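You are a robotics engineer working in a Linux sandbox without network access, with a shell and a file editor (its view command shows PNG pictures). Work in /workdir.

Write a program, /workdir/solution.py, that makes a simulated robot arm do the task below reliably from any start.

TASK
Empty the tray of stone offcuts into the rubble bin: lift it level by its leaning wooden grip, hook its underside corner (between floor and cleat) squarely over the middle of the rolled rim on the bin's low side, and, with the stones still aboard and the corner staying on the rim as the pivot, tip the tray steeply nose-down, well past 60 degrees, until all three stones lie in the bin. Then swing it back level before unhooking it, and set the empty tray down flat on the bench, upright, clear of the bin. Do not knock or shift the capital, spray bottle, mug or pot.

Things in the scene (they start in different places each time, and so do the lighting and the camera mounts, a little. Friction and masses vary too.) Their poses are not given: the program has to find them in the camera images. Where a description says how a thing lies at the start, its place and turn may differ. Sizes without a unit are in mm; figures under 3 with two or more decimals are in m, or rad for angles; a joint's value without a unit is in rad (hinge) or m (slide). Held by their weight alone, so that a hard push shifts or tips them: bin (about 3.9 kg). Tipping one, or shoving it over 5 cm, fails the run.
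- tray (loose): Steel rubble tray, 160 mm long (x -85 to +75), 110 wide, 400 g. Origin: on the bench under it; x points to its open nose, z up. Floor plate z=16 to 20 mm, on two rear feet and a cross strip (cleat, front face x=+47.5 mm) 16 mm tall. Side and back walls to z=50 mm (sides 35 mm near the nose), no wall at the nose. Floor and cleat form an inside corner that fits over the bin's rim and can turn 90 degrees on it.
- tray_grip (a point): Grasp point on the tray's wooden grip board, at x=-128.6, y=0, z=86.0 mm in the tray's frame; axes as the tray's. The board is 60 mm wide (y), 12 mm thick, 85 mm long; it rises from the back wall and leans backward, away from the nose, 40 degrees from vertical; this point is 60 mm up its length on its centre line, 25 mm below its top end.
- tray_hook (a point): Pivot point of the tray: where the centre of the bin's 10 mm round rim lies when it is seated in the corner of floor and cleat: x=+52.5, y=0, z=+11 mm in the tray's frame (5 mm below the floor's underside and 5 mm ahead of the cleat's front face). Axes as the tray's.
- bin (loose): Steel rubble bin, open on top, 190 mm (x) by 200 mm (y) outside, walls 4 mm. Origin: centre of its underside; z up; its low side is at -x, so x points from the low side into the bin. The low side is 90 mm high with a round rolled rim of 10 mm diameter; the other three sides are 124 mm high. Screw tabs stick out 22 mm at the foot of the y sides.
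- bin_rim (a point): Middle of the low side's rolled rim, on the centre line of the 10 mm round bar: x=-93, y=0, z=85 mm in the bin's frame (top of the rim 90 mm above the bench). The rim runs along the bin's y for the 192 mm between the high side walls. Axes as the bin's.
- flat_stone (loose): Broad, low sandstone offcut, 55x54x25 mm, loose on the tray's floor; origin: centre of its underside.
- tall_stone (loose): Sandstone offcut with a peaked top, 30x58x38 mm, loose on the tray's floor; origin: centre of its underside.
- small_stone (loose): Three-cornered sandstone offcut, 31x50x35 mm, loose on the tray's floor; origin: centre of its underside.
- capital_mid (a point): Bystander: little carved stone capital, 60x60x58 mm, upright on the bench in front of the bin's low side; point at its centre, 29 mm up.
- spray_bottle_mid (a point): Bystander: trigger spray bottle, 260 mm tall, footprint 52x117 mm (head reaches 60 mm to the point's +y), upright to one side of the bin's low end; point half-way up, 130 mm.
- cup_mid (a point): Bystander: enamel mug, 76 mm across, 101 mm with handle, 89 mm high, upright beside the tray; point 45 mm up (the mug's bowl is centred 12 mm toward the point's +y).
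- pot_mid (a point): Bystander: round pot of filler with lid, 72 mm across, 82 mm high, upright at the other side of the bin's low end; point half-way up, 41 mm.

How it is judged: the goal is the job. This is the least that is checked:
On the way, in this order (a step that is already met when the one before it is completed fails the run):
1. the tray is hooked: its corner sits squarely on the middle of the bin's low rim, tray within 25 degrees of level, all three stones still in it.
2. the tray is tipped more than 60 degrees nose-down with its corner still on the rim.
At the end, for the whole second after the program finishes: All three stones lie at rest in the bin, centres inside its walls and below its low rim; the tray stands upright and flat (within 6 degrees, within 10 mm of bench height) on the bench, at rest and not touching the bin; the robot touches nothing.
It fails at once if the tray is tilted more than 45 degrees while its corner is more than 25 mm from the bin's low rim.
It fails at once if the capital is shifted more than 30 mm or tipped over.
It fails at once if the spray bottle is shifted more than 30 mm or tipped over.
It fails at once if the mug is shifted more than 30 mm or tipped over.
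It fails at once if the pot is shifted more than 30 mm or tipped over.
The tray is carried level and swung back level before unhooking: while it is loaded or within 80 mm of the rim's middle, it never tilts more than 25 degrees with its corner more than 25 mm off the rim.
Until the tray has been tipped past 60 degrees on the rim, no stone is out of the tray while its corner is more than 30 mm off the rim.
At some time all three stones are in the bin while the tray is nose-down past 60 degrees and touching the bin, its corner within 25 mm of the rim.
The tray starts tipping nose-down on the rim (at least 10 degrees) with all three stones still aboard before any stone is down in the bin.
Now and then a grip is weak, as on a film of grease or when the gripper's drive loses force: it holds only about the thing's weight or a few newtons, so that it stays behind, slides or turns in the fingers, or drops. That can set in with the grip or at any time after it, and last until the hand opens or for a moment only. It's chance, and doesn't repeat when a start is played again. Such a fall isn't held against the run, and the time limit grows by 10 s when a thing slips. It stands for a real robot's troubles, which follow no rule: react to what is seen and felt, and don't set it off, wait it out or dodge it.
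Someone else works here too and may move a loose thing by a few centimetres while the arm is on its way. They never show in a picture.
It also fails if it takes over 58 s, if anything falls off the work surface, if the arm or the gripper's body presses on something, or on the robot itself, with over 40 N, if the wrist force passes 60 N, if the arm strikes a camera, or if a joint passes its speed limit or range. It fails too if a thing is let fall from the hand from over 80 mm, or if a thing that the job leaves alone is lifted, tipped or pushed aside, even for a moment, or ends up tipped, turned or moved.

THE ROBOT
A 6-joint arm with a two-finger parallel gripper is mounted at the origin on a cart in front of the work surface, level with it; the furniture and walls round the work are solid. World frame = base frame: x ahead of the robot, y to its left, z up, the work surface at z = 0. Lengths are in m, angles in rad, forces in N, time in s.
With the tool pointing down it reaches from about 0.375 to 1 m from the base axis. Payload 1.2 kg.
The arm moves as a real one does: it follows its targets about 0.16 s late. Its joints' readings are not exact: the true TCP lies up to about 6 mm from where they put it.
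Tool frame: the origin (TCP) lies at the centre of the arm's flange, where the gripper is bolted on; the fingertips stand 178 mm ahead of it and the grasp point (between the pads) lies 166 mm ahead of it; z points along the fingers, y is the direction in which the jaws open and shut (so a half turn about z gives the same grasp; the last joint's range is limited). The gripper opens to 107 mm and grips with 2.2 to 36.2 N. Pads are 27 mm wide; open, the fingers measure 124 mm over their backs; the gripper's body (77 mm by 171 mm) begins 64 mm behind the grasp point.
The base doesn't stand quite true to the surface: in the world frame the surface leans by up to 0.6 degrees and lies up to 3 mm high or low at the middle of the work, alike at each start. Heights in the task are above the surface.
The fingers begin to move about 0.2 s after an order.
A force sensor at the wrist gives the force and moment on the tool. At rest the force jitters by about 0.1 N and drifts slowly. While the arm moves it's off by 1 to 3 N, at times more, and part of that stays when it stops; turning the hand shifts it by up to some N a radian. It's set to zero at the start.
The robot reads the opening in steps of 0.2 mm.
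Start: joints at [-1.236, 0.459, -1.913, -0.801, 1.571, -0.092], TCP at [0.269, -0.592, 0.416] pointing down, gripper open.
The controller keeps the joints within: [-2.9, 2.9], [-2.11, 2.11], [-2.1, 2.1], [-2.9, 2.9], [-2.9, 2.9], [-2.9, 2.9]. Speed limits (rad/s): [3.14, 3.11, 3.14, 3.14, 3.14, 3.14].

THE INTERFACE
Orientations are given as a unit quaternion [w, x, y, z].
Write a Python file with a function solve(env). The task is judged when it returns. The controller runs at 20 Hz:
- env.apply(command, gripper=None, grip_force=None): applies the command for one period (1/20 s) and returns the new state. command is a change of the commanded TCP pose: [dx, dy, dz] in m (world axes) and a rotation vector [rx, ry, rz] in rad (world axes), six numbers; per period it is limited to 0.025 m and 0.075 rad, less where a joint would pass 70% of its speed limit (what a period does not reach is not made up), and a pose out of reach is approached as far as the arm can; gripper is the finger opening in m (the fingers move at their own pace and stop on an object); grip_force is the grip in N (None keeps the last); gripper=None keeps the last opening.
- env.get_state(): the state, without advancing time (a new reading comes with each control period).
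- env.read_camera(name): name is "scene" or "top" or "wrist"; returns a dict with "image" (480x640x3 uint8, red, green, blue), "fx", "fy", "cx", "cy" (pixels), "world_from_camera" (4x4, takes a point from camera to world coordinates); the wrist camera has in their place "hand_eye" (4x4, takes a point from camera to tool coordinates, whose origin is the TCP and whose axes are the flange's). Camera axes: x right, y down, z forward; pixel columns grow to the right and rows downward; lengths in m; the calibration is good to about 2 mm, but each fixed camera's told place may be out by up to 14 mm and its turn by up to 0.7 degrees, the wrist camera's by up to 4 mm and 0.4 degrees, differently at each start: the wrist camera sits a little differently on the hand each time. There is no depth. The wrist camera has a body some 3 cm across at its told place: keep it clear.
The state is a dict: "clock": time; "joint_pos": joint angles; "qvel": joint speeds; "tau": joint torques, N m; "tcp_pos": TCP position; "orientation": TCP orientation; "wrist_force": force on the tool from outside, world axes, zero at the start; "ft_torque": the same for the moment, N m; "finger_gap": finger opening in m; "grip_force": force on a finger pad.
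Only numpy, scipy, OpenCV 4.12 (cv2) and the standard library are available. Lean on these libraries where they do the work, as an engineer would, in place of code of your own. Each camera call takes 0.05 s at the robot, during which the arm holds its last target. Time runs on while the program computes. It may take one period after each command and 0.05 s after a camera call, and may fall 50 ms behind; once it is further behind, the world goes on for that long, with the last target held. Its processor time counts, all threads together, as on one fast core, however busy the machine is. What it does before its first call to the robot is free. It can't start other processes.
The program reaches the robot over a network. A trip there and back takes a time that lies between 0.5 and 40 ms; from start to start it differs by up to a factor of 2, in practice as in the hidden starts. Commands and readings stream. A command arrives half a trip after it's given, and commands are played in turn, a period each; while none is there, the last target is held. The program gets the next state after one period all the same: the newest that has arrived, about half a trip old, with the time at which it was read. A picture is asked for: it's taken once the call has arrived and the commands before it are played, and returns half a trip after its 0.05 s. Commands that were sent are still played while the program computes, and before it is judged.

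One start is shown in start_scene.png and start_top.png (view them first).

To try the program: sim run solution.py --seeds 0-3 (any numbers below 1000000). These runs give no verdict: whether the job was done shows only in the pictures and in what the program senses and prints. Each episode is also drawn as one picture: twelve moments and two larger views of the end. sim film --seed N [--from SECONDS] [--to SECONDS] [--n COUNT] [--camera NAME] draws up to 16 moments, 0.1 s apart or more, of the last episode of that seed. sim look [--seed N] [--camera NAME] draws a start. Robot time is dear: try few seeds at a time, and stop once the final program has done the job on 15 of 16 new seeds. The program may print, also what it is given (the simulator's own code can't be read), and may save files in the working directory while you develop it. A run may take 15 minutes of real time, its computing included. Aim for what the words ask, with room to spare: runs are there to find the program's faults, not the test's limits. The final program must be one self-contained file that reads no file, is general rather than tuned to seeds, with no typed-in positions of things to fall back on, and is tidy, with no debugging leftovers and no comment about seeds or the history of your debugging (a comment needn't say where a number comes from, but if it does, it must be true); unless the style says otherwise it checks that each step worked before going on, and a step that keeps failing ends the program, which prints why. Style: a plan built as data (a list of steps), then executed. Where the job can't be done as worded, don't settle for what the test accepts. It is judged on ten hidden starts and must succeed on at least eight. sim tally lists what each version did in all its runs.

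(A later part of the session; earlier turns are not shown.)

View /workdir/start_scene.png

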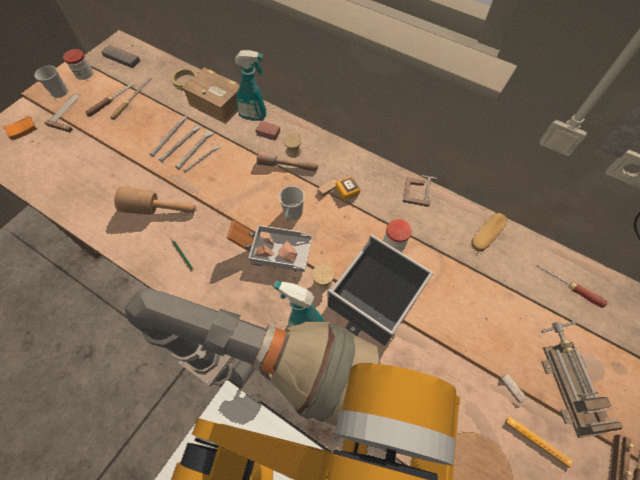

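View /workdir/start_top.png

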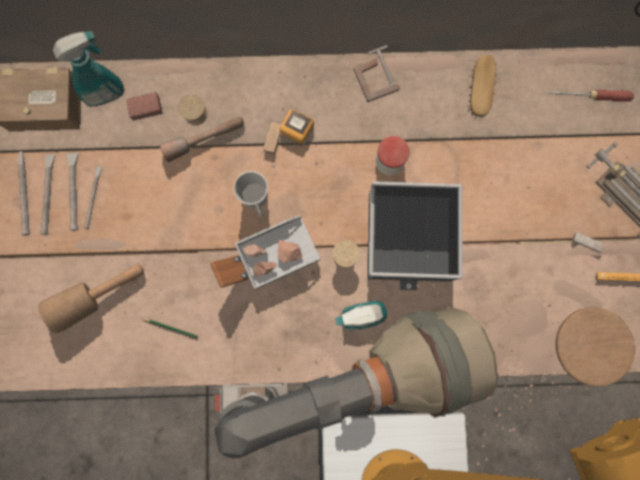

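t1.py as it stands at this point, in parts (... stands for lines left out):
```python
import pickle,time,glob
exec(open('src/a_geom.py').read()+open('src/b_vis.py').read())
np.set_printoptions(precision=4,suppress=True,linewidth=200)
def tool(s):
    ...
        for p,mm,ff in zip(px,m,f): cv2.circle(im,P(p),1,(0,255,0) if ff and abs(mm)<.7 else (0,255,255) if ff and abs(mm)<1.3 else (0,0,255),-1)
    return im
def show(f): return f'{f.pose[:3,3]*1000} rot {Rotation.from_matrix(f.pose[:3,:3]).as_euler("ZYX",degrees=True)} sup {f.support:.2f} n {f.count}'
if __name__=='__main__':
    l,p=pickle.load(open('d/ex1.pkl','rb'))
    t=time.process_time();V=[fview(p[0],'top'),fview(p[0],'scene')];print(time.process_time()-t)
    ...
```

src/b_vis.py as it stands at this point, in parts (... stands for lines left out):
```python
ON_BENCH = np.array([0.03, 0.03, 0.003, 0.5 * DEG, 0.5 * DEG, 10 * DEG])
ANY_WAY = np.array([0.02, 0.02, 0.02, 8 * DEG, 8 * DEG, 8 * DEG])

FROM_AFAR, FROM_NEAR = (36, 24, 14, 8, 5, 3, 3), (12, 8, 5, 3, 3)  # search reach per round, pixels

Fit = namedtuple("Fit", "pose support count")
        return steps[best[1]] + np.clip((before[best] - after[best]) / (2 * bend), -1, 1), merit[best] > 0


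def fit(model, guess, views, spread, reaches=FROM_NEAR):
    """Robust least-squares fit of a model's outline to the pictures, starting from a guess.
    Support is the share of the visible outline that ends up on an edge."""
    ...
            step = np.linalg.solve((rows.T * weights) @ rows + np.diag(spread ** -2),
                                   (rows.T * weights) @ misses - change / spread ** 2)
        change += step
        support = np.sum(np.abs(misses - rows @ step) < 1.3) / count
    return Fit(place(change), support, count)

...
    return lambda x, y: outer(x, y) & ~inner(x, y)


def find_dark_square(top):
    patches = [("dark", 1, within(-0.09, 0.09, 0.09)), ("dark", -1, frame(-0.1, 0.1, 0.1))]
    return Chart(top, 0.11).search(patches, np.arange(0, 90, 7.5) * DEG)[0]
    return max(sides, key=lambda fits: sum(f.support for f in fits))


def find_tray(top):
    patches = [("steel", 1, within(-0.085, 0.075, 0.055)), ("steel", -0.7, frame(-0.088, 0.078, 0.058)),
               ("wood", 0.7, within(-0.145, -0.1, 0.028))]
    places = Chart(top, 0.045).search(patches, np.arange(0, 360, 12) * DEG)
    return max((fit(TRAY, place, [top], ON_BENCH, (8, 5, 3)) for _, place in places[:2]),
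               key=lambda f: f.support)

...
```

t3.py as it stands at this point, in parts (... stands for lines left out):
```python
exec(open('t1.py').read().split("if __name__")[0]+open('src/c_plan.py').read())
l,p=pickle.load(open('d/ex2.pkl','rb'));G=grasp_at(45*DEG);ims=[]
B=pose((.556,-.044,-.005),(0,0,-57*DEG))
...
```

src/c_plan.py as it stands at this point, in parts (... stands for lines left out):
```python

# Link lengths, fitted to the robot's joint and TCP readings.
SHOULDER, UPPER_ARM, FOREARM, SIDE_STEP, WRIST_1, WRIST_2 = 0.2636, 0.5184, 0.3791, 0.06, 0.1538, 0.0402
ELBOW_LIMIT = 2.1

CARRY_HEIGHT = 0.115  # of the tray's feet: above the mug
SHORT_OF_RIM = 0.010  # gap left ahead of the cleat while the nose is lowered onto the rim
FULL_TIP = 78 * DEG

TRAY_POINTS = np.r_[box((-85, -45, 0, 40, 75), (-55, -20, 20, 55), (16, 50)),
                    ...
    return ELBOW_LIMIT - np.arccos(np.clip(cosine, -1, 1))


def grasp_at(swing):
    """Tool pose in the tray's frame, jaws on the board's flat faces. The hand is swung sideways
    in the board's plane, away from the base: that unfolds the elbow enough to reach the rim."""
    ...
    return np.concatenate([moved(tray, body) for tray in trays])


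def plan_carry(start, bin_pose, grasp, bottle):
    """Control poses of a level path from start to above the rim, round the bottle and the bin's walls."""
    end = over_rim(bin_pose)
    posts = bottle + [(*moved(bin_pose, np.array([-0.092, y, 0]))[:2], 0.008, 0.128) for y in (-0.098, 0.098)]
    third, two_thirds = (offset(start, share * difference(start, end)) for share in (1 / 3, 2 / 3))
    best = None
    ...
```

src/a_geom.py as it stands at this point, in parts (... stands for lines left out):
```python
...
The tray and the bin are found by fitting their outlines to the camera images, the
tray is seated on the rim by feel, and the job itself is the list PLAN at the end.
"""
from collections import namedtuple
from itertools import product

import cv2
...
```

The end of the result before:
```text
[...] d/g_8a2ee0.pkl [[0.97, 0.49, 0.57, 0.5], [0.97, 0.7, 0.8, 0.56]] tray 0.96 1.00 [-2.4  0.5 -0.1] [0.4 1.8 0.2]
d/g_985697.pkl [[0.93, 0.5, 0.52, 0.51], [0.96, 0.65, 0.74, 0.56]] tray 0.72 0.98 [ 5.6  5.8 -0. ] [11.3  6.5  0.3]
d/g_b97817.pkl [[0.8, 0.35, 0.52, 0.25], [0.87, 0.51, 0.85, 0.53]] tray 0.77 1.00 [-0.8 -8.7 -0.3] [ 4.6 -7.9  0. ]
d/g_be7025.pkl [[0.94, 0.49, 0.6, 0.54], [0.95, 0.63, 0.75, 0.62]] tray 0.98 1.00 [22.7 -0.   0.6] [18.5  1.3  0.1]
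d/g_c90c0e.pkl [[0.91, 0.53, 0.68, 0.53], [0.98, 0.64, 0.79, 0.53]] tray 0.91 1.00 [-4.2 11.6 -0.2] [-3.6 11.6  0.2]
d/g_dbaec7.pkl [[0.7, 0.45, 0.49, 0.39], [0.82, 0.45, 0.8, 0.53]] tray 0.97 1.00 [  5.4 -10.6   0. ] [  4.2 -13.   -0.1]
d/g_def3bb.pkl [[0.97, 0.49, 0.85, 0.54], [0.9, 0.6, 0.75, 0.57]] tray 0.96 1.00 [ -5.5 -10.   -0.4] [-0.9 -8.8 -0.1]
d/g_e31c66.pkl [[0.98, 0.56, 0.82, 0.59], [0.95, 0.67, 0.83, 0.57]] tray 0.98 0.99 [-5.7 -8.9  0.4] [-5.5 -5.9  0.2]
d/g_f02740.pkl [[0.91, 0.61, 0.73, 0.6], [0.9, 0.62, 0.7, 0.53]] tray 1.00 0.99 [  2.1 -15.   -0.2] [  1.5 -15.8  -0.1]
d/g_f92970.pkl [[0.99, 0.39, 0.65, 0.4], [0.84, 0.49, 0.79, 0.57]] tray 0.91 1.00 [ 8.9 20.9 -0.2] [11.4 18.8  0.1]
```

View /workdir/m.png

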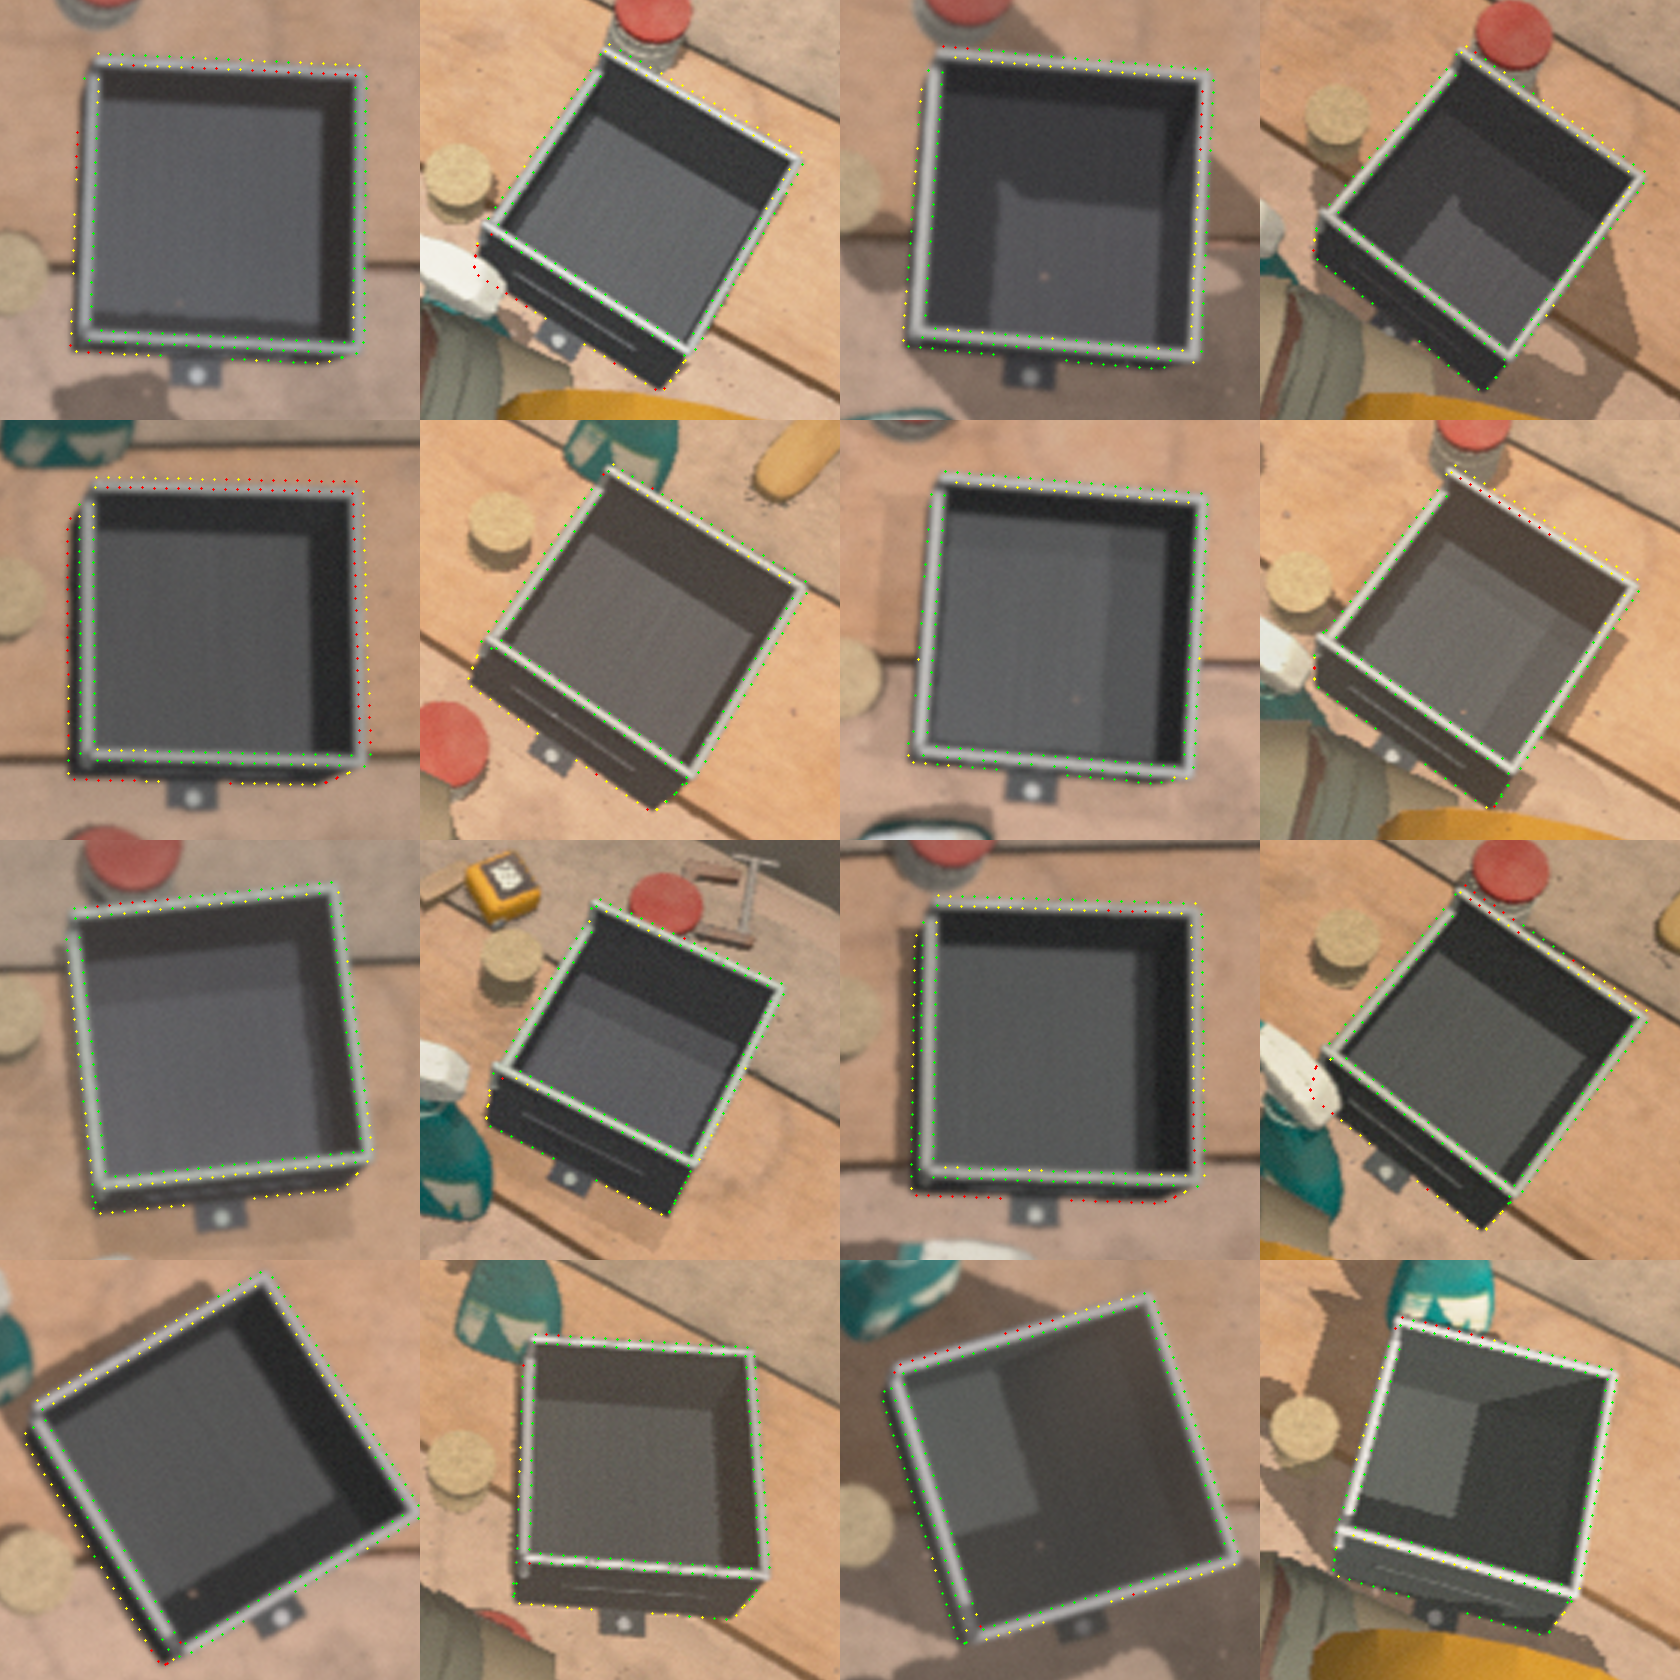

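```bash
cd /workdir; python3 - <<'E'
s=open('src/b_vis.py').read()
a=s.index("def find_dark_square");b=s.index("def find_tray")
s=s[:a]+'''def find_bin(views):
    """Finds the dark square from the top, then tries each of its sides as the low one.
    Returns the best side's fit in each view."""
    patches = [("dark", 1, within(-0.09, 0.09, 0.09)), ("dark", -1, frame(-0.1, 0.1, 0.1))]
    square = Chart(views[0], 0.11).search(patches, np.arange(0, 90, 7.5) * DEG)[0][1]
    sides = [[fit(BIN, square @ pose(turn=(0, 0, side * np.pi / 2)), [view], ON_BENCH, MIDDLING)
              for view in views] for side in range(4)]
    return max(sides, key=lambda fits: sum(f.support for f in fits))


'''+s[b:]
s=s.replace("FROM_AFAR, FROM_NEAR = (36, 24, 14, 8, 5, 3, 3), (12, 8, 5, 3, 3)  # search reach per round, pixels","# How far edges are sought in each round of a fit, in pixels.\nFAR, MIDDLING, NEAR = (36, 24, 14, 8, 5, 3, 3), (16, 10, 6, 4, 3), (6, 4, 3, 3)").replace("reaches=FROM_NEAR","reaches=NEAR").replace("ON_BENCH, (8, 5, 3))","ON_BENCH)").replace("< 1.3) / count","< 1.5) / count")
s=s.replace("ANY_WAY =","IN_HAND = np.array([0.006, 0.006, 0.006, 0.3 * DEG, 0.3 * DEG, 1.5 * DEG])\nANY_WAY =")
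s+='''
def stone_area(view, at, region, backdrop):
    """Stone-coloured area (m^2) seen on a horizontal rectangle of a steel thing, and the share
    of the rectangle that is in sight. The backdrop points, on the thing too, show bare steel."""
    mask = np.zeros(view.warmth.shape, np.uint8)
    view.paint(mask, moved(at, region), 1)
    whole = max(mask.sum(), 1)
    for solid in view.in_the_way:
        view.paint(mask, solid, 0)
    warmth = view.warmth[mask > 0]
    if not len(warmth):
        return 0.0, 0.0
    stone = (warmth - np.percentile(warmth, 15) > 0.25) & (warmth < 1.0)
    return stone.sum() / whole * np.prod(np.ptp(region[:, :2], axis=0)), len(warmth) / whole

'''.replace(", backdrop):","):").replace(" The backdrop points, on the thing too, show bare steel.","")
open('src/b_vis.py','w').write(s)
s=open('src/c_plan.py').read()
s=s.replace("SHORT_OF_RIM = 0.010","SHORT_OF_RIM = 0.008")
s=s.replace('''def grasp_at(''','''def arm_solids(joints, tool):
    """Generous stand-ins for the arm's links, to tell what they hide from the fixed cameras."""
    base = pose((0, 0, SHOULDER), (0, 0, joints[0]))
    upper = base @ pose(turn=(0, joints[1], 0))
    fore = upper @ pose((0, 0, UPPER_ARM), (0, -joints[2], 0))
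    wrist = fore @ pose((0, 0, FOREARM), (0, joints[3], 0))
    return [moved(link, solid) for link, solid in zip((upper, fore, fore, wrist, wrist, tool), ARM_LINKS)]


def grasp_at(''')
s=s.replace("ELBOW_LIMIT = 2.1\n","""ELBOW_LIMIT = 2.1
ARM_LINKS = [box((-50, 50), (-20, 110), (0, 520)), bar((0, -50, 0), (0, 130, 0), 65),
             box((-45, 45), (-25, 35), (0, 380)), bar((0, -55, 0), (0, 90, 0), 42),
             bar((0, 60, 0), (0, 60, 190), 38), box((-39, 80), (-86, 86), (0, 102))]
""")
open('src/c_plan.py','w').write(s)
E
cat > src/d_robot.py <<'E'

# ---------------------------------------------------------------- the robot

class Miss(Exception):
    """A step did not do what it should."""


class Slip(Miss):
    """The tray has moved in the fingers or left them."""


OPEN_GAP, BOARD_GAP, GRIP_FORCE = 0.08, 0.012, 36.2
FAST, CAREFUL, GENTLE = (0.45, 1.2), (0.25, 0.7), (0.12, 0.5)  # top speeds, m/s and rad/s


def eased(seconds):
    """Progress from 0 to 1, one value per control period, starting and ending at rest."""
    return 0.5 - 0.5 * np.cos(np.linspace(0, np.pi, int(np.ceil(seconds / TICK)) + 1)[1:])


class Robot:
    def __init__(self, env):
        self.env = env
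        self.state = env.get_state()
        self.target = self.tool
        self.mounts = {"top": np.eye(4), "scene": np.eye(4)}  # corrections to the told camera poses

    @property
    def tool(self):
        turn = Rotation.from_quat(self.state["orientation"], scalar_first=True).as_rotvec()
        return pose(self.state["tcp_pos"], turn)

    @property
    def force(self):
        return np.asarray(self.state["wrist_force"])

    @property
    def gap(self):
        return self.state["finger_gap"]

    def command(self, target, **gripper):
        self.state = self.env.apply(difference(self.target, target), **gripper)
        self.target = target

    def wait(self, seconds):
        """Holds still; returns the mean wrist force."""
        forces = []
        for _ in range(round(seconds / TICK)):
            self.command(self.target)
            forces.append(self.force)
        return np.mean(forces, axis=0)

    def settle(self):
        """Lets the arm catch up with its target."""
        self.wait(0.25)
        for _ in range(8):
            if np.abs(self.state["qvel"]).max() < 0.012:
                break
            self.wait(TICK)

    def stop(self):
        """Brings the target back to where the arm is now."""
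        here = self.tool
        while norm(lead := difference(self.target, here)) > 1e-6:
            self.command(offset(self.target, lead / max(1, norm(lead[:3]) / 0.012, norm(lead[3:]) / 0.04)))
        self.settle()

    def follow(self, path, speed, watch=None, force_limit=12.0):
        """Moves along a path in free space; stops if the hand meets something."""
        marks = np.linspace(0, 1, 25)
        poses = [path(s) for s in marks]
        legs = np.array([difference(a, b) for a, b in zip(poses, poses[1:])])
        times = np.maximum(norm(legs[:, :3], axis=1) / speed[0], norm(legs[:, 3:], axis=1) / speed[1])
        times = np.r_[0, np.cumsum(times + 1e-9)]
        start_force = self.force
        for progress in eased(max(times[-1] * np.pi / 2, 0.35)):
            self.command(path(np.interp(progress * times[-1], times, marks)))
            try:
                if watch:
                    watch()
                if norm(self.force - start_force) > force_limit:
                    raise Miss("met something on the way")
            except Miss:
                self.stop()
                raise
        self.settle()
        error = difference(self.target, self.tool)
        if norm(error[:3]) > 0.005 or norm(error[3:]) > 1.5 * DEG:
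            self.target = self.tool
            raise Miss("the arm fell short of its target")

    def move(self, *poses, speed=CAREFUL, **options):
        self.follow(path_through(self.target, *poses), speed, **options)

    def probe(self, direction, reach, push, speed):
        """Creeps along a direction until something pushes back; says whether it did."""
        rest = self.wait(0.15)
        lag = self.target[:3, 3] - self.tool[:3, 3]
        for _ in range(int(reach / speed / TICK)):
            self.command(pose(direction * speed * TICK) @ self.target)
            if (rest - self.force) @ direction > push:
                lead = (self.target[:3, 3] - self.tool[:3, 3] - lag) @ direction
                self.command(pose(-direction * lead * 0.7) @ self.target)
                self.wait(0.2)
                return True
        return False

    def set_fingers(self, gap):
        """Orders an opening and waits until the fingers have got there or stopped on something."""
        self.command(self.target, gripper=gap, grip_force=GRIP_FORCE)
        self.wait(0.3)
        for _ in range(30):
            before = self.gap
            self.wait(0.1)
            if abs(self.gap - before) < 0.0003:
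                break

    def hand(self):
        return [moved(self.tool, solid) for solid in hand_solids(self.gap)]

    def wrist_view(self):
        shot = self.env.read_camera("wrist")
        return View(shot, self.tool @ shot["hand_eye"], self.hand())

    def fixed_views(self):
        """The top view and the scene view."""
        shots = {name: self.env.read_camera(name) for name in self.mounts}
        arm = self.hand() + arm_solids(self.state["joint_pos"], self.tool)
        return [View(shot, self.mounts[name] @ shot["world_from_camera"], arm) for name, shot in shots.items()]

E
cat > src/e_job.py <<'E'

# ---------------------------------------------------------------- the job

UP = np.array([0.0, 0.0, 1.0])
TRAY_FLOOR = box((-70, 66), (-42, 42), (28,))
BIN_MOUTH = box((-84, 86), (-91, 91), (90,))
SEAT_FORCE = np.array([-3.5, 0, 3.5])  # of the rim on the tray's corner, in the tray's axes
YIELD = 0.0006                         # m/s that the pivot gives way per newton of excess force


def placed(model, at):
    return [(material, moved(at, solid)) for material, solid in model]


def hiding(views, model, at):
    """The same views with one more thing in the way."""
    views = [copy(view) for view in views]
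    for view in views:
        view.in_the_way = view.in_the_way + [solid for _, solid in placed(model, at)]
    return views


class Job:
    def __init__(self, env):
        self.robot = Robot(env)
        self.bin = self.tray = None  # poses; the tray's as last seen standing
        self.home = None             # where the tray is set down
        self.mug, self.bottle = [], []
        self.grasp = None            # tool in the tray's frame, as planned
        self.hold = None             # the same as the fixed cameras see it; None with an empty hand
        self.board_patch = None      # the board's foot in the wrist picture, just after gripping
        self.pivot = None            # place of the tray's corner while it is on the rim
        self.pitch = self.hook_pitch = 0.0
        self.free_force = None       # wrist force with the tray hanging free
        self.emptied = False

    # -- sensing

    def held_tray(self):
        return self.robot.target @ inv(self.hold)

    def see_bin(self, views):
        seen = fit(BIN, self.bin, views, ON_BENCH)
        if seen.support < 0.7:
            seen = max(seen, fit(BIN, self.bin, views, ON_BENCH, FAR[1:]), key=lambda f: f.support)
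        if seen.support < 0.5:
            raise Miss("the bin is not to be seen")
        self.bin = seen.pose

    def see_standing_tray(self, views):
        views = hiding(views, BIN, self.bin)
        seen = fit(TRAY, self.tray, views, ON_BENCH)
        if seen.support < 0.8:
            anew = fit(TRAY, find_tray(views[0]).pose, views, ON_BENCH)
            seen = max(seen, anew, key=lambda f: f.support)
        if seen.support < 0.6:
            raise Miss("the tray is not to be seen standing on the bench")
        return seen.pose

    def see_held_tray(self, views, spread=IN_HAND, reaches=NEAR):
        tool = self.robot.tool
        seen = fit(TRAY, tool @ inv(self.hold), hiding(views, BIN, self.bin), spread, reaches)
        if seen.support > 0.5:
            self.hold = inv(seen.pose) @ tool
        return seen.support > 0.5

    def see_bystanders(self, top):
        self.mug = mug_posts(find_mug(top, self.tray)) or self.mug
        self.bottle = bottle_posts(find_bottle(top, self.bin)) or self.bottle

    def board_shift(self):
        """Pixels that the board has moved in the wrist picture since it was gripped."""
        patch, corner = self.board_patch
        match = cv2.matchTemplate(self.robot.wrist_view().warmth, patch, cv2.TM_CCOEFF_NORMED)
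        _, likeness, _, place = cv2.minMaxLoc(match)
        return norm(place - corner) if likeness > 0.6 else np.inf

    def feel_tray(self):
        if self.robot.gap < 0.6 * BOARD_GAP:
            self.hold = self.pivot = None
            raise Slip("the tray has left the fingers")

    def feel_grip(self):
        self.feel_tray()
        if self.robot.gap > BOARD_GAP + 0.002 or self.robot.state["grip_force"] < 0.5 * GRIP_FORCE:
            raise Slip("the grip has given way")

    def check_grip(self):
        self.feel_grip()
        if self.board_shift() > 9:
            raise Slip("the board has moved in the fingers")

    # -- steps

    def find_things(self):
        """Finds everything from the top, and lines the scene camera up with the top one."""
        top, scene = self.robot.fixed_views()
        (bin_seen, bin_in_scene), tray_seen = find_bin([top, scene]), find_tray(top)
        if min(bin_seen.support + bin_in_scene.support - 0.6, tray_seen.support) < 0.55:
            raise Miss("the bin or the tray is not to be seen")
        self.bin, self.tray = bin_seen.pose, tray_seen.pose
        self.see_bystanders(top)
        both = BIN + placed(TRAY, inv(self.bin) @ self.tray)
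        seen = fit(both, bin_in_scene.pose, [scene], np.array([0.01] * 3 + [0.8 * DEG] * 3))
        self.robot.mounts["scene"] = self.bin @ inv(seen.pose) @ self.robot.mounts["scene"]

    def lookout(self):
        return self.tray @ grasp_at(10 * DEG) @ pose((0, 0, -0.19))

    def fly_over(self):
        """Crosses the bench high above the bottle."""
        start, end = self.robot.target, self.lookout()
        self.robot.command(start, gripper=OPEN_GAP, grip_force=GRIP_FORCE)
        self.robot.move(pose((0.2, 0.05, 0.25)) @ start, pose((0.15, -0.15, 0.32)) @ end, end, speed=FAST)

    def look_at_tray(self):
        """Measures the tray from close by, and lines the fixed cameras up with the arm."""
        robot = self.robot
        if norm(difference(robot.target, self.lookout())) > 0.01:
            robot.move(self.lookout(), speed=FAST)
        views, wrist = robot.fixed_views(), robot.wrist_view()
        self.see_bin(views)
        afar = self.see_standing_tray(views)
        close = max((fit(TRAY, afar @ pose((x, y, 0)), [wrist], ON_BENCH, FAR)
                     for x, y in [(0, 0), *product((-0.015, 0.015), repeat=2)]), key=lambda f: f.support)
        self.tray = afar
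        if close.support < 0.55:
            raise Miss("the wrist camera does not see the tray")
        shift = pose(close.pose[:3, 3] - afar[:3, 3])
        robot.mounts = {name: shift @ mount for name, mount in robot.mounts.items()}
        self.bin, self.tray = shift @ self.bin, close.pose
        self.mug, self.bottle = ([(*(shift[:2, 3] + post[:2]), *post[2:]) for post in posts]
                                 for posts in (self.mug, self.bottle))
        swing = plan_swing(self.tray, self.bin)
        if swing is None:
            raise Miss("no grasp keeps the rim within reach")
        self.grasp = grasp_at(swing)

    def correct_tray(self, tolerance):
        seen = fit(TRAY, self.tray, [self.robot.wrist_view()], ON_BENCH * (0.2, 0.2, 0.6, 0.4, 0.4, 0.15), FAR[1:])
        afar = self.see_standing_tray(self.robot.fixed_views())
        if norm(difference(afar @ GRIP, self.tray @ GRIP)[:3]) > tolerance:
            self.tray = afar
            raise Miss("the tray has been moved")
        if seen.support > 0.5:
            self.tray = seen.pose

    def reach_for_grip(self):
        back = pose((0, 0, -0.07))
        self.robot.move(self.tray @ self.grasp @ back, speed=FAST)
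        self.correct_tray(0.015)
        try:
            self.robot.move(self.tray @ self.grasp, speed=GENTLE, force_limit=5.0)
            self.correct_tray(0.012)
        except Miss:
            self.robot.move(self.robot.target @ back, force_limit=30.0)
            raise
        if norm(difference(self.robot.target, self.tray @ self.grasp)[:3]) > 0.003:
            self.robot.move(self.tray @ self.grasp, speed=GENTLE)

    def grip(self):
        robot = self.robot
        robot.set_fingers(0.0)
        if abs(robot.gap - BOARD_GAP) > 0.002:
            raise Miss("the fingers did not close on the board")
        wrist = robot.wrist_view()
        foot = wrist.project(moved(robot.tool @ inv(self.grasp) @ GRIP, np.array([[0, 0.03, -0.052]])))[0]
        u, v = corner = np.maximum(foot - (40, 35), 0).astype(int)
        self.board_patch = wrist.warmth[v:v + 80, u:u + 80].copy(), corner
        self.hold = self.grasp
        if not self.emptied:
            self.home = self.held_tray()

    def lift(self):
        """Lifts the tray just clear, makes sure that it has come along, then lifts it to carrying height."""
        robot, start = self.robot, self.robot.target
        robot.move(raised(start, 0.02), speed=GENTLE, watch=self.feel_grip, force_limit=20.0)
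        self.check_grip()
        robot.move(raised(start, CARRY_HEIGHT), watch=self.feel_grip)
        self.check_grip()

    def carry_to_rim(self):
        robot = self.robot
        for _ in range(3):
            views = robot.fixed_views()
            self.see_bin(hiding(views, TRAY, self.held_tray()))
            if not self.see_held_tray(views):
                raise Slip("the tray is not where the hand holds it")
            miss = difference(self.held_tray() @ HOOK, over_rim(self.bin) @ HOOK)
            if norm(miss[:3]) < 0.012 and norm(miss[3:]) < 4 * DEG:
                return
            if min(elbow_margin(on_rim(self.bin, p) @ self.hold) for p in np.linspace(0, FULL_TIP, 7)) < 0.01:
                raise Slip("the rim is now out of reach with this grasp")
            self.rise()
            route = plan_carry(self.held_tray(), self.bin, self.hold, self.bottle)
            trays = path_through(*route)
            robot.follow(lambda s: trays(s) @ self.hold, CAREFUL, self.feel_grip)
            self.check_grip()
        raise Miss("the tray does not get above the rim")

    def rise(self):
        """Lifts the held tray straight up to carrying height if it is lower."""
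        below = self.home[2, 3] + CARRY_HEIGHT - self.held_tray()[2, 3]
        if below > 0.01:
            self.robot.move(raised(self.robot.target, below), speed=GENTLE, watch=self.feel_tray, force_limit=25.0)

    def hook(self):
        """Lowers the nose onto the rim, then slides forward until the cleat meets it."""
        robot = self.robot
        self.hook_pitch = plan_hook_pitch(self.bin, self.hold, self.mug)
        seated = on_rim(self.bin, self.hook_pitch)
        robot.move(raised(seated @ pose((-SHORT_OF_RIM, 0, 0)), 0.005) @ self.hold, speed=GENTLE,
                   watch=self.feel_grip, force_limit=5.0)
        self.free_force = robot.wait(0.15)
        if not robot.probe(-UP, 0.015, 1.8, 0.007):
            raise Miss("the nose did not meet the rim")
        if not robot.probe(seated[:3, 0], SHORT_OF_RIM + 0.012, 3.0, 0.006):
            raise Miss("the cleat did not meet the rim")
        self.check_grip()
        error = moved(inv(self.bin @ RIM), (self.held_tray() @ HOOK)[:3, 3])
        if norm(error) > 0.009:
            raise Miss(f"the corner came to rest {norm(error) / MM:.0f} mm from the rim's middle")
        self.pitch = self.hook_pitch
        self.pivot = robot.target @ inv(self.grasp) @ HOOK @ pose(turn=(0, -self.pitch, 0))

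    def turn_on_rim(self, pitch, seconds, dwell):
        """Turns the tray about its corner. The pivot gives way so that the rim stays lightly in the corner."""
        robot = self.robot
        pitches = self.pitch + (pitch - self.pitch) * np.r_[eased(seconds), np.ones(round(dwell / TICK))]
        give = np.zeros(3)
        for self.pitch in pitches:
            turn = pose(turn=(0, self.pitch, 0))
            contact = (robot.force - self.free_force) @ self.pivot[:3, :3]
            if self.emptied or self.pitch > 35 * DEG:
                contact -= UP * 1.8
            excess = (contact - turn[:3, :3] @ SEAT_FORCE) * (1, 0, 1)
            give = np.clip(give + YIELD * TICK * excess, -0.012, 0.012)
            robot.command(self.pivot @ pose(give) @ turn @ inv(HOOK) @ self.grasp)
            self.feel_tray()
        self.pivot = self.pivot @ pose(give)
        return contact

    def tip(self):
        contact = self.turn_on_rim(FULL_TIP, 4.2, 1.0)
        if norm(contact) < 2:
            raise Miss("the rim is not felt in the tray's corner")

    def swing_back(self):
        self.emptied = True
        self.turn_on_rim(self.hook_pitch, 3.4, 0.3)

    def check_empty(self):
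        tray = self.held_tray()
        sights = [stone_area(view, tray, TRAY_FLOOR) for view in self.robot.fixed_views()]
        area, _ = max(sights, key=lambda sight: sight[1])
        self.emptied = area < 4e-4
        if not self.emptied:
            raise Miss("a stone is still in the tray")

    def unhook(self):
        robot = self.robot
        self.pivot = None
        tray = self.held_tray()
        clear = raised(tray, 0.015) @ pose((-SHORT_OF_RIM, 0, 0))
        robot.move(clear @ self.hold, over_rim(self.bin) @ self.hold, speed=GENTLE,
                   watch=self.feel_tray, force_limit=25.0)

    def carry_home(self):
        robot = self.robot
        if self.board_shift() > 9:
            self.see_held_tray(robot.fixed_views(), ANY_WAY, MIDDLING)
        if norm(difference(self.held_tray(), self.home)[:2]) > 0.03:
            self.rise()
            route = plan_carry(raised(self.home, CARRY_HEIGHT), self.bin, self.hold, self.bottle, self.held_tray())
            trays = path_through(*route[::-1])
            robot.follow(lambda s: trays(s) @ self.hold, CAREFUL, self.feel_tray)

    def set_down(self):
        robot = self.robot
        if self.board_shift() > 9:
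            self.see_held_tray(robot.fixed_views(), ANY_WAY, MIDDLING)
        try:
            robot.move(raised(self.home, 0.008) @ self.hold, watch=self.feel_tray, force_limit=6.0)
            landed = robot.probe(-UP, 0.025, 2.5, 0.012)
        except Slip:
            raise
        except Miss:
            landed = self.held_tray()[2, 3] < self.home[2, 3] + 0.04
        if not landed:
            raise Miss("the tray did not meet the bench")

    def let_go(self):
        robot = self.robot
        if self.hold is not None:
            self.tray = self.home
        self.hold = self.pivot = None
        robot.set_fingers(OPEN_GAP)
        back = robot.target @ pose((0, 0, -0.07))
        robot.move(back, raised(back, 0.05), force_limit=25.0)

    def check_result(self):
        views = self.robot.fixed_views()
        self.see_bin(views)
        self.tray = self.see_standing_tray(views)
        if not self.emptied:
            raise Miss("the tray has yet to be emptied")
        walls = moved(inv(self.bin) @ self.tray, TRAY_POINTS)
        if np.maximum(np.abs(walls[:, 0]) - 0.095, np.abs(walls[:, 1]) - 0.122).min() < 0.01:
            raise Miss("the tray stands against the bin")
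        area, _ = stone_area(views[0], self.bin, BIN_MOUTH)
        print(f"the tray is empty and stands on the bench; {area * 1e4:.0f} cm2 of stone show in the bin")


# ---------------------------------------------------------------- the plan

Step = namedtuple("Step", "name action needed after_miss after_slip", defaults=(None,))
ATTEMPTS = 3


def always(job):
    return True


def holding(job):
    return job.hold is not None


def loaded(job):
    return holding(job) and not job.emptied


def hooked(job):
    return job.pivot is not None


PLAN = [
    # name, action, when it is needed, where to go on after a miss, and after a slip
    Step("find things", Job.find_things, always, "find things"),
    Step("fly over", Job.fly_over, always, "look at tray"),
    Step("look at tray", Job.look_at_tray, always, "look at tray"),
    Step("reach for grip", Job.reach_for_grip, always, "look at tray"),
    Step("grip", Job.grip, always, "let go"),
    Step("lift", Job.lift, holding, "set down", "set down"),
    Step("carry to rim", Job.carry_to_rim, loaded, "carry to rim", "carry home"),
    Step("hook", Job.hook, loaded, "carry to rim", "carry home"),
    Step("tip", Job.tip, hooked, "swing back", "swing back"),
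    Step("swing back", Job.swing_back, hooked, "swing back", "let go"),
    Step("check empty", Job.check_empty, hooked, "tip"),
    Step("unhook", Job.unhook, hooked, "carry home", "let go"),
    Step("carry home", Job.carry_home, holding, "carry home", "let go"),
    Step("set down", Job.set_down, holding, "set down", "let go"),
    Step("let go", Job.let_go, always, "let go"),
    Step("check result", Job.check_result, always, "look at tray"),
]


def solve(env):
    job = Job(env)
    names = [step.name for step in PLAN]
    failures, index = Counter(), 0
    while index < len(PLAN):
        step = PLAN[index]
        index += 1
        if not step.needed(job):
            continue
        try:
            step.action(job)
        except Miss as trouble:
            print(f"{job.robot.state['clock']:.1f} s, {step.name}: {trouble}")
            failures[step.name] += 1
            if failures[step.name] == ATTEMPTS:
                print(f"giving up: '{step.name}' has failed {ATTEMPTS} times")
                return
            index = names.index(step.after_slip if isinstance(trouble, Slip) else step.after_miss)
E
python3 - <<'E'
s=open('src/a_geom.py').read()
s=s.replace("from collections import namedtuple\n","from collections import Counter, namedtuple\nfrom copy import copy\n");open('src/a_geom.py','w').write(s)
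s=open('src/c_plan.py').read()
s=s.replace('''def plan_carry(start, bin_pose, grasp, bottle):
    """Control poses of a level path from start to above the rim, round the bottle and the bin's walls."""
    end = over_rim(bin_pose)
''','''def plan_carry(start, bin_pose, grasp, bottle, end=None):
    """Control poses of a level path from start toward the rim, round the bottle and the bin's walls."""
    end = over_rim(bin_pose) if end is None else end
''');open('src/c_plan.py','w').write(s)
E
cat > harness.py <<'E'

# ======== development harness (not part of the solution)
import pickle, hashlib, traceback
_solve=solve
_fit=fit
FITS=[]
def fit(model,guess,views,spread,reaches=NEAR):
    f=_fit(model,guess,views,spread,reaches); FITS.append((('B' if model is BIN else 'T')+str(len(views)),f)); return f
class Rec:
    def __init__(s,env): s.env=env; s.log=[]; s.pics=[]; s.tag=''; s.job=None
    def get_state(s): return s.env.get_state()
    def apply(s,c,**k):
        k=FAULT(s,k)
        st=s.env.apply(c,**k); j=s.job
        s.log.append(dict(st,tag=s.tag,cmd=None if j is None else j.robot.target,pitch=0 if j is None else j.pitch)); return st
    def read_camera(s,n):
        c=s.env.read_camera(n); j=s.job
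        s.pics.append(dict(tag=s.tag,name=n,shot=c,s=j.robot.state,mounts=dict(j.robot.mounts),bin=j.bin,tray=j.tray,hold=j.hold,grasp=j.grasp)); return c
def FAULT(s,k): return k
VERBOSE=False
_bs=Job.board_shift
def bs(self):
    r=_bs(self); NOTES.append(f'shift {r:.0f}'); return r
Job.board_shift=bs
_sa=stone_area
def stone_area(*a):
    r=_sa(*a); NOTES.append(f'stone {r[0]*1e4:.1f}/{r[1]:.2f}'); return r
NOTES=[]
def solve(env):
    np.set_printoptions(precision=1,suppress=True,linewidth=200)
    r=Rec(env); line=[]
    def wrap(st):
        def f(job):
            r.job=job; r.tag=st.name; FITS.clear(); NOTES.clear(); n0=len(r.log)
            try: st.action(job)
            finally:
                x=''
                if st.name=='look at tray' and job.grasp is not None: x=f'swing {np.degrees(np.arcsin(-job.grasp[1,2])):.0f}'
                if st.name=='carry to rim' and job.hold is not None: d=difference(inv(job.grasp)@HOOK,inv(job.hold)@HOOK); x=f'hold {d[:3]*1e3@inv(job.grasp)[:3,:3]} {d[3:]/DEG@inv(job.grasp)[:3,:3]}'
                if st.name in('hook','tip','swing back') and job.hold is not None:
                    x=f'hp {job.hook_pitch/DEG:.0f} err {moved(inv(job.bin@RIM),(job.robot.tool@inv(job.hold)@HOOK)[:3,3])*1e3}'
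                    if job.free_force is not None and len(r.log)>n0:
                        F=np.array([(l['wrist_force']-job.free_force)@job.bin[:3,:3] for l in r.log[n0:]]); x+=f' Fmin {F.min(0)} Fmax {F.max(0)} end {F[-1]}'
                if st.name=='find things' and job.bin is not None: r.bin0=job.bin; x=f'bin {job.bin[:2,3]*1e3} {yaw_of(job.bin)/DEG:.0f} tray {job.tray[:2,3]*1e3} mug {len(job.mug)} bot {len(job.bottle)}'
                if st.name=='check result': d=difference(job.robot.mounts['top']@r.bin0,job.bin); x=f'bin moved {d[:2]*1e3} {d[5]/DEG:.1f}'+(f' tray off home {difference(job.home,job.tray)[:3]*1e3}' if job.home is not None else '')
                fits=' '.join(f'{n}:{f.support:.2f}/{f.count}' for n,f in FITS) if st.name!='find things' else ''
                if VERBOSE or st.name in('find things','carry to rim','hook','tip','check empty','check result'): print(f"  {job.robot.state['clock']:.1f} {st.name} {x} {fits if VERBOSE else ''} {' '.join(NOTES)}")
        return st._replace(action=f)
    PLAN[:]=[wrap(s) for s in PLAN]
    try: _solve(r)
    except Exception as e:
        print(traceback.format_exc()[-600:]); raise
    finally:
        h=hashlib.md5(r.pics[0]['shot']['world_from_camera'].tobytes()).hexdigest()[:6]
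        print('  log',h,'q3min',round(min([l['joint_pos'][2] for l in r.log]+[0]),2)); pickle.dump((r.log,r.pics),open(f'd/r_{h}.pkl','wb'))
E
cat > build.sh <<'E'
cat src/a_geom.py src/b_vis.py src/c_plan.py src/d_robot.py src/e_job.py > solution.py
cat solution.py harness.py > dev.py
(cat dev.py; echo VERBOSE=True) > devv.py
E
sh build.sh
cat > t5.py <<'E'
exec(open('solution.py').read()+open('t1.py').read().split("open('src/b_vis.py').read())")[1].split("if __name__")[0])
import pickle,glob
l,p=pickle.load(open('d/ex2.pkl','rb'));ims=[]
for q in p:
    if q['tag'] in('survey','hover','tip78'):
        for n in('top','scene'):
            t=tool(q['s']);v=View(q[n],q[n]['world_from_camera'],arm_solids(q['s']['joint_pos'],t)+[moved(t,s) for s in hand_solids(q['s']['finger_gap'])]);ims.append(draw(v,[],1))
cv2.imwrite('m.png',np.vstack([np.hstack(ims[0::2]),np.hstack(ims[1::2])]))
start=tool(p[0]['s'])
for fn in sorted(glob.glob('d/g_*.pkl')):
    q=pickle.load(open(fn,'rb'));V=[fview(q,'top'),fview(q,'scene')];B=find_bin(V)[0].pose;T=find_tray(V[0]).pose;bo=bottle_posts(find_bottle(V[0],B))
    end=T@grasp_at(10*DEG)@pose((0,0,-.19));P=path_through(start,pose((0.2, 0.05, 0.25)) @ start, pose((0.15, -0.15, 0.32)) @ end,end);Ps=[P(u) for u in np.linspace(0,1,40)]
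    pts=np.concatenate([moved(x,np.r_[HAND_POINTS,box((0,),(-50,50),(178,))]) for x in Ps])
    print(round(clearance(pts,bo),3),round(clearance(pts,[(.27,-.08,.13,.3)]),3),round(min(map(elbow_margin,Ps)),2),round(max(x[2,3] for x in Ps),2),find_mug(V[0],T))
E
python3 t5.py
```

View /workdir/m.png

```text
0.177 0.136 0.05 0.6 [0.692 0.442]
0.2 0.164 0.19 0.6 [0.612 0.258]
0.242 0.17 0.19 0.6 [0.608 0.15 ]
0.173 0.154 0.17 0.6 [0.6   0.242]
0.146 0.173 0.19 0.6 [0.644 0.286]
0.153 0.144 0.12 0.6 [0.644 0.31 ]
0.176 0.144 0.1 0.6 [0.676 0.326]
0.248 0.12 0.01 0.6 [0.576 0.294]
0.182 0.163 0.19 0.6 [0.6   0.138]
0.263 0.137 0.09 0.6 [0.624 0.39 ]
0.187 0.18 0.19 0.6 [0.632 0.178]
0.285 0.133 0.03 0.6 [0.688 0.39 ]
0.216 0.138 0.12 0.6 [0.564 0.306]
0.236 0.159 0.16 0.6 [0.672 0.358]
0.175 0.178 0.19 0.6 [0.644 0.258]
0.264 0.124 -0.02 0.6 [0.64  0.346]
```

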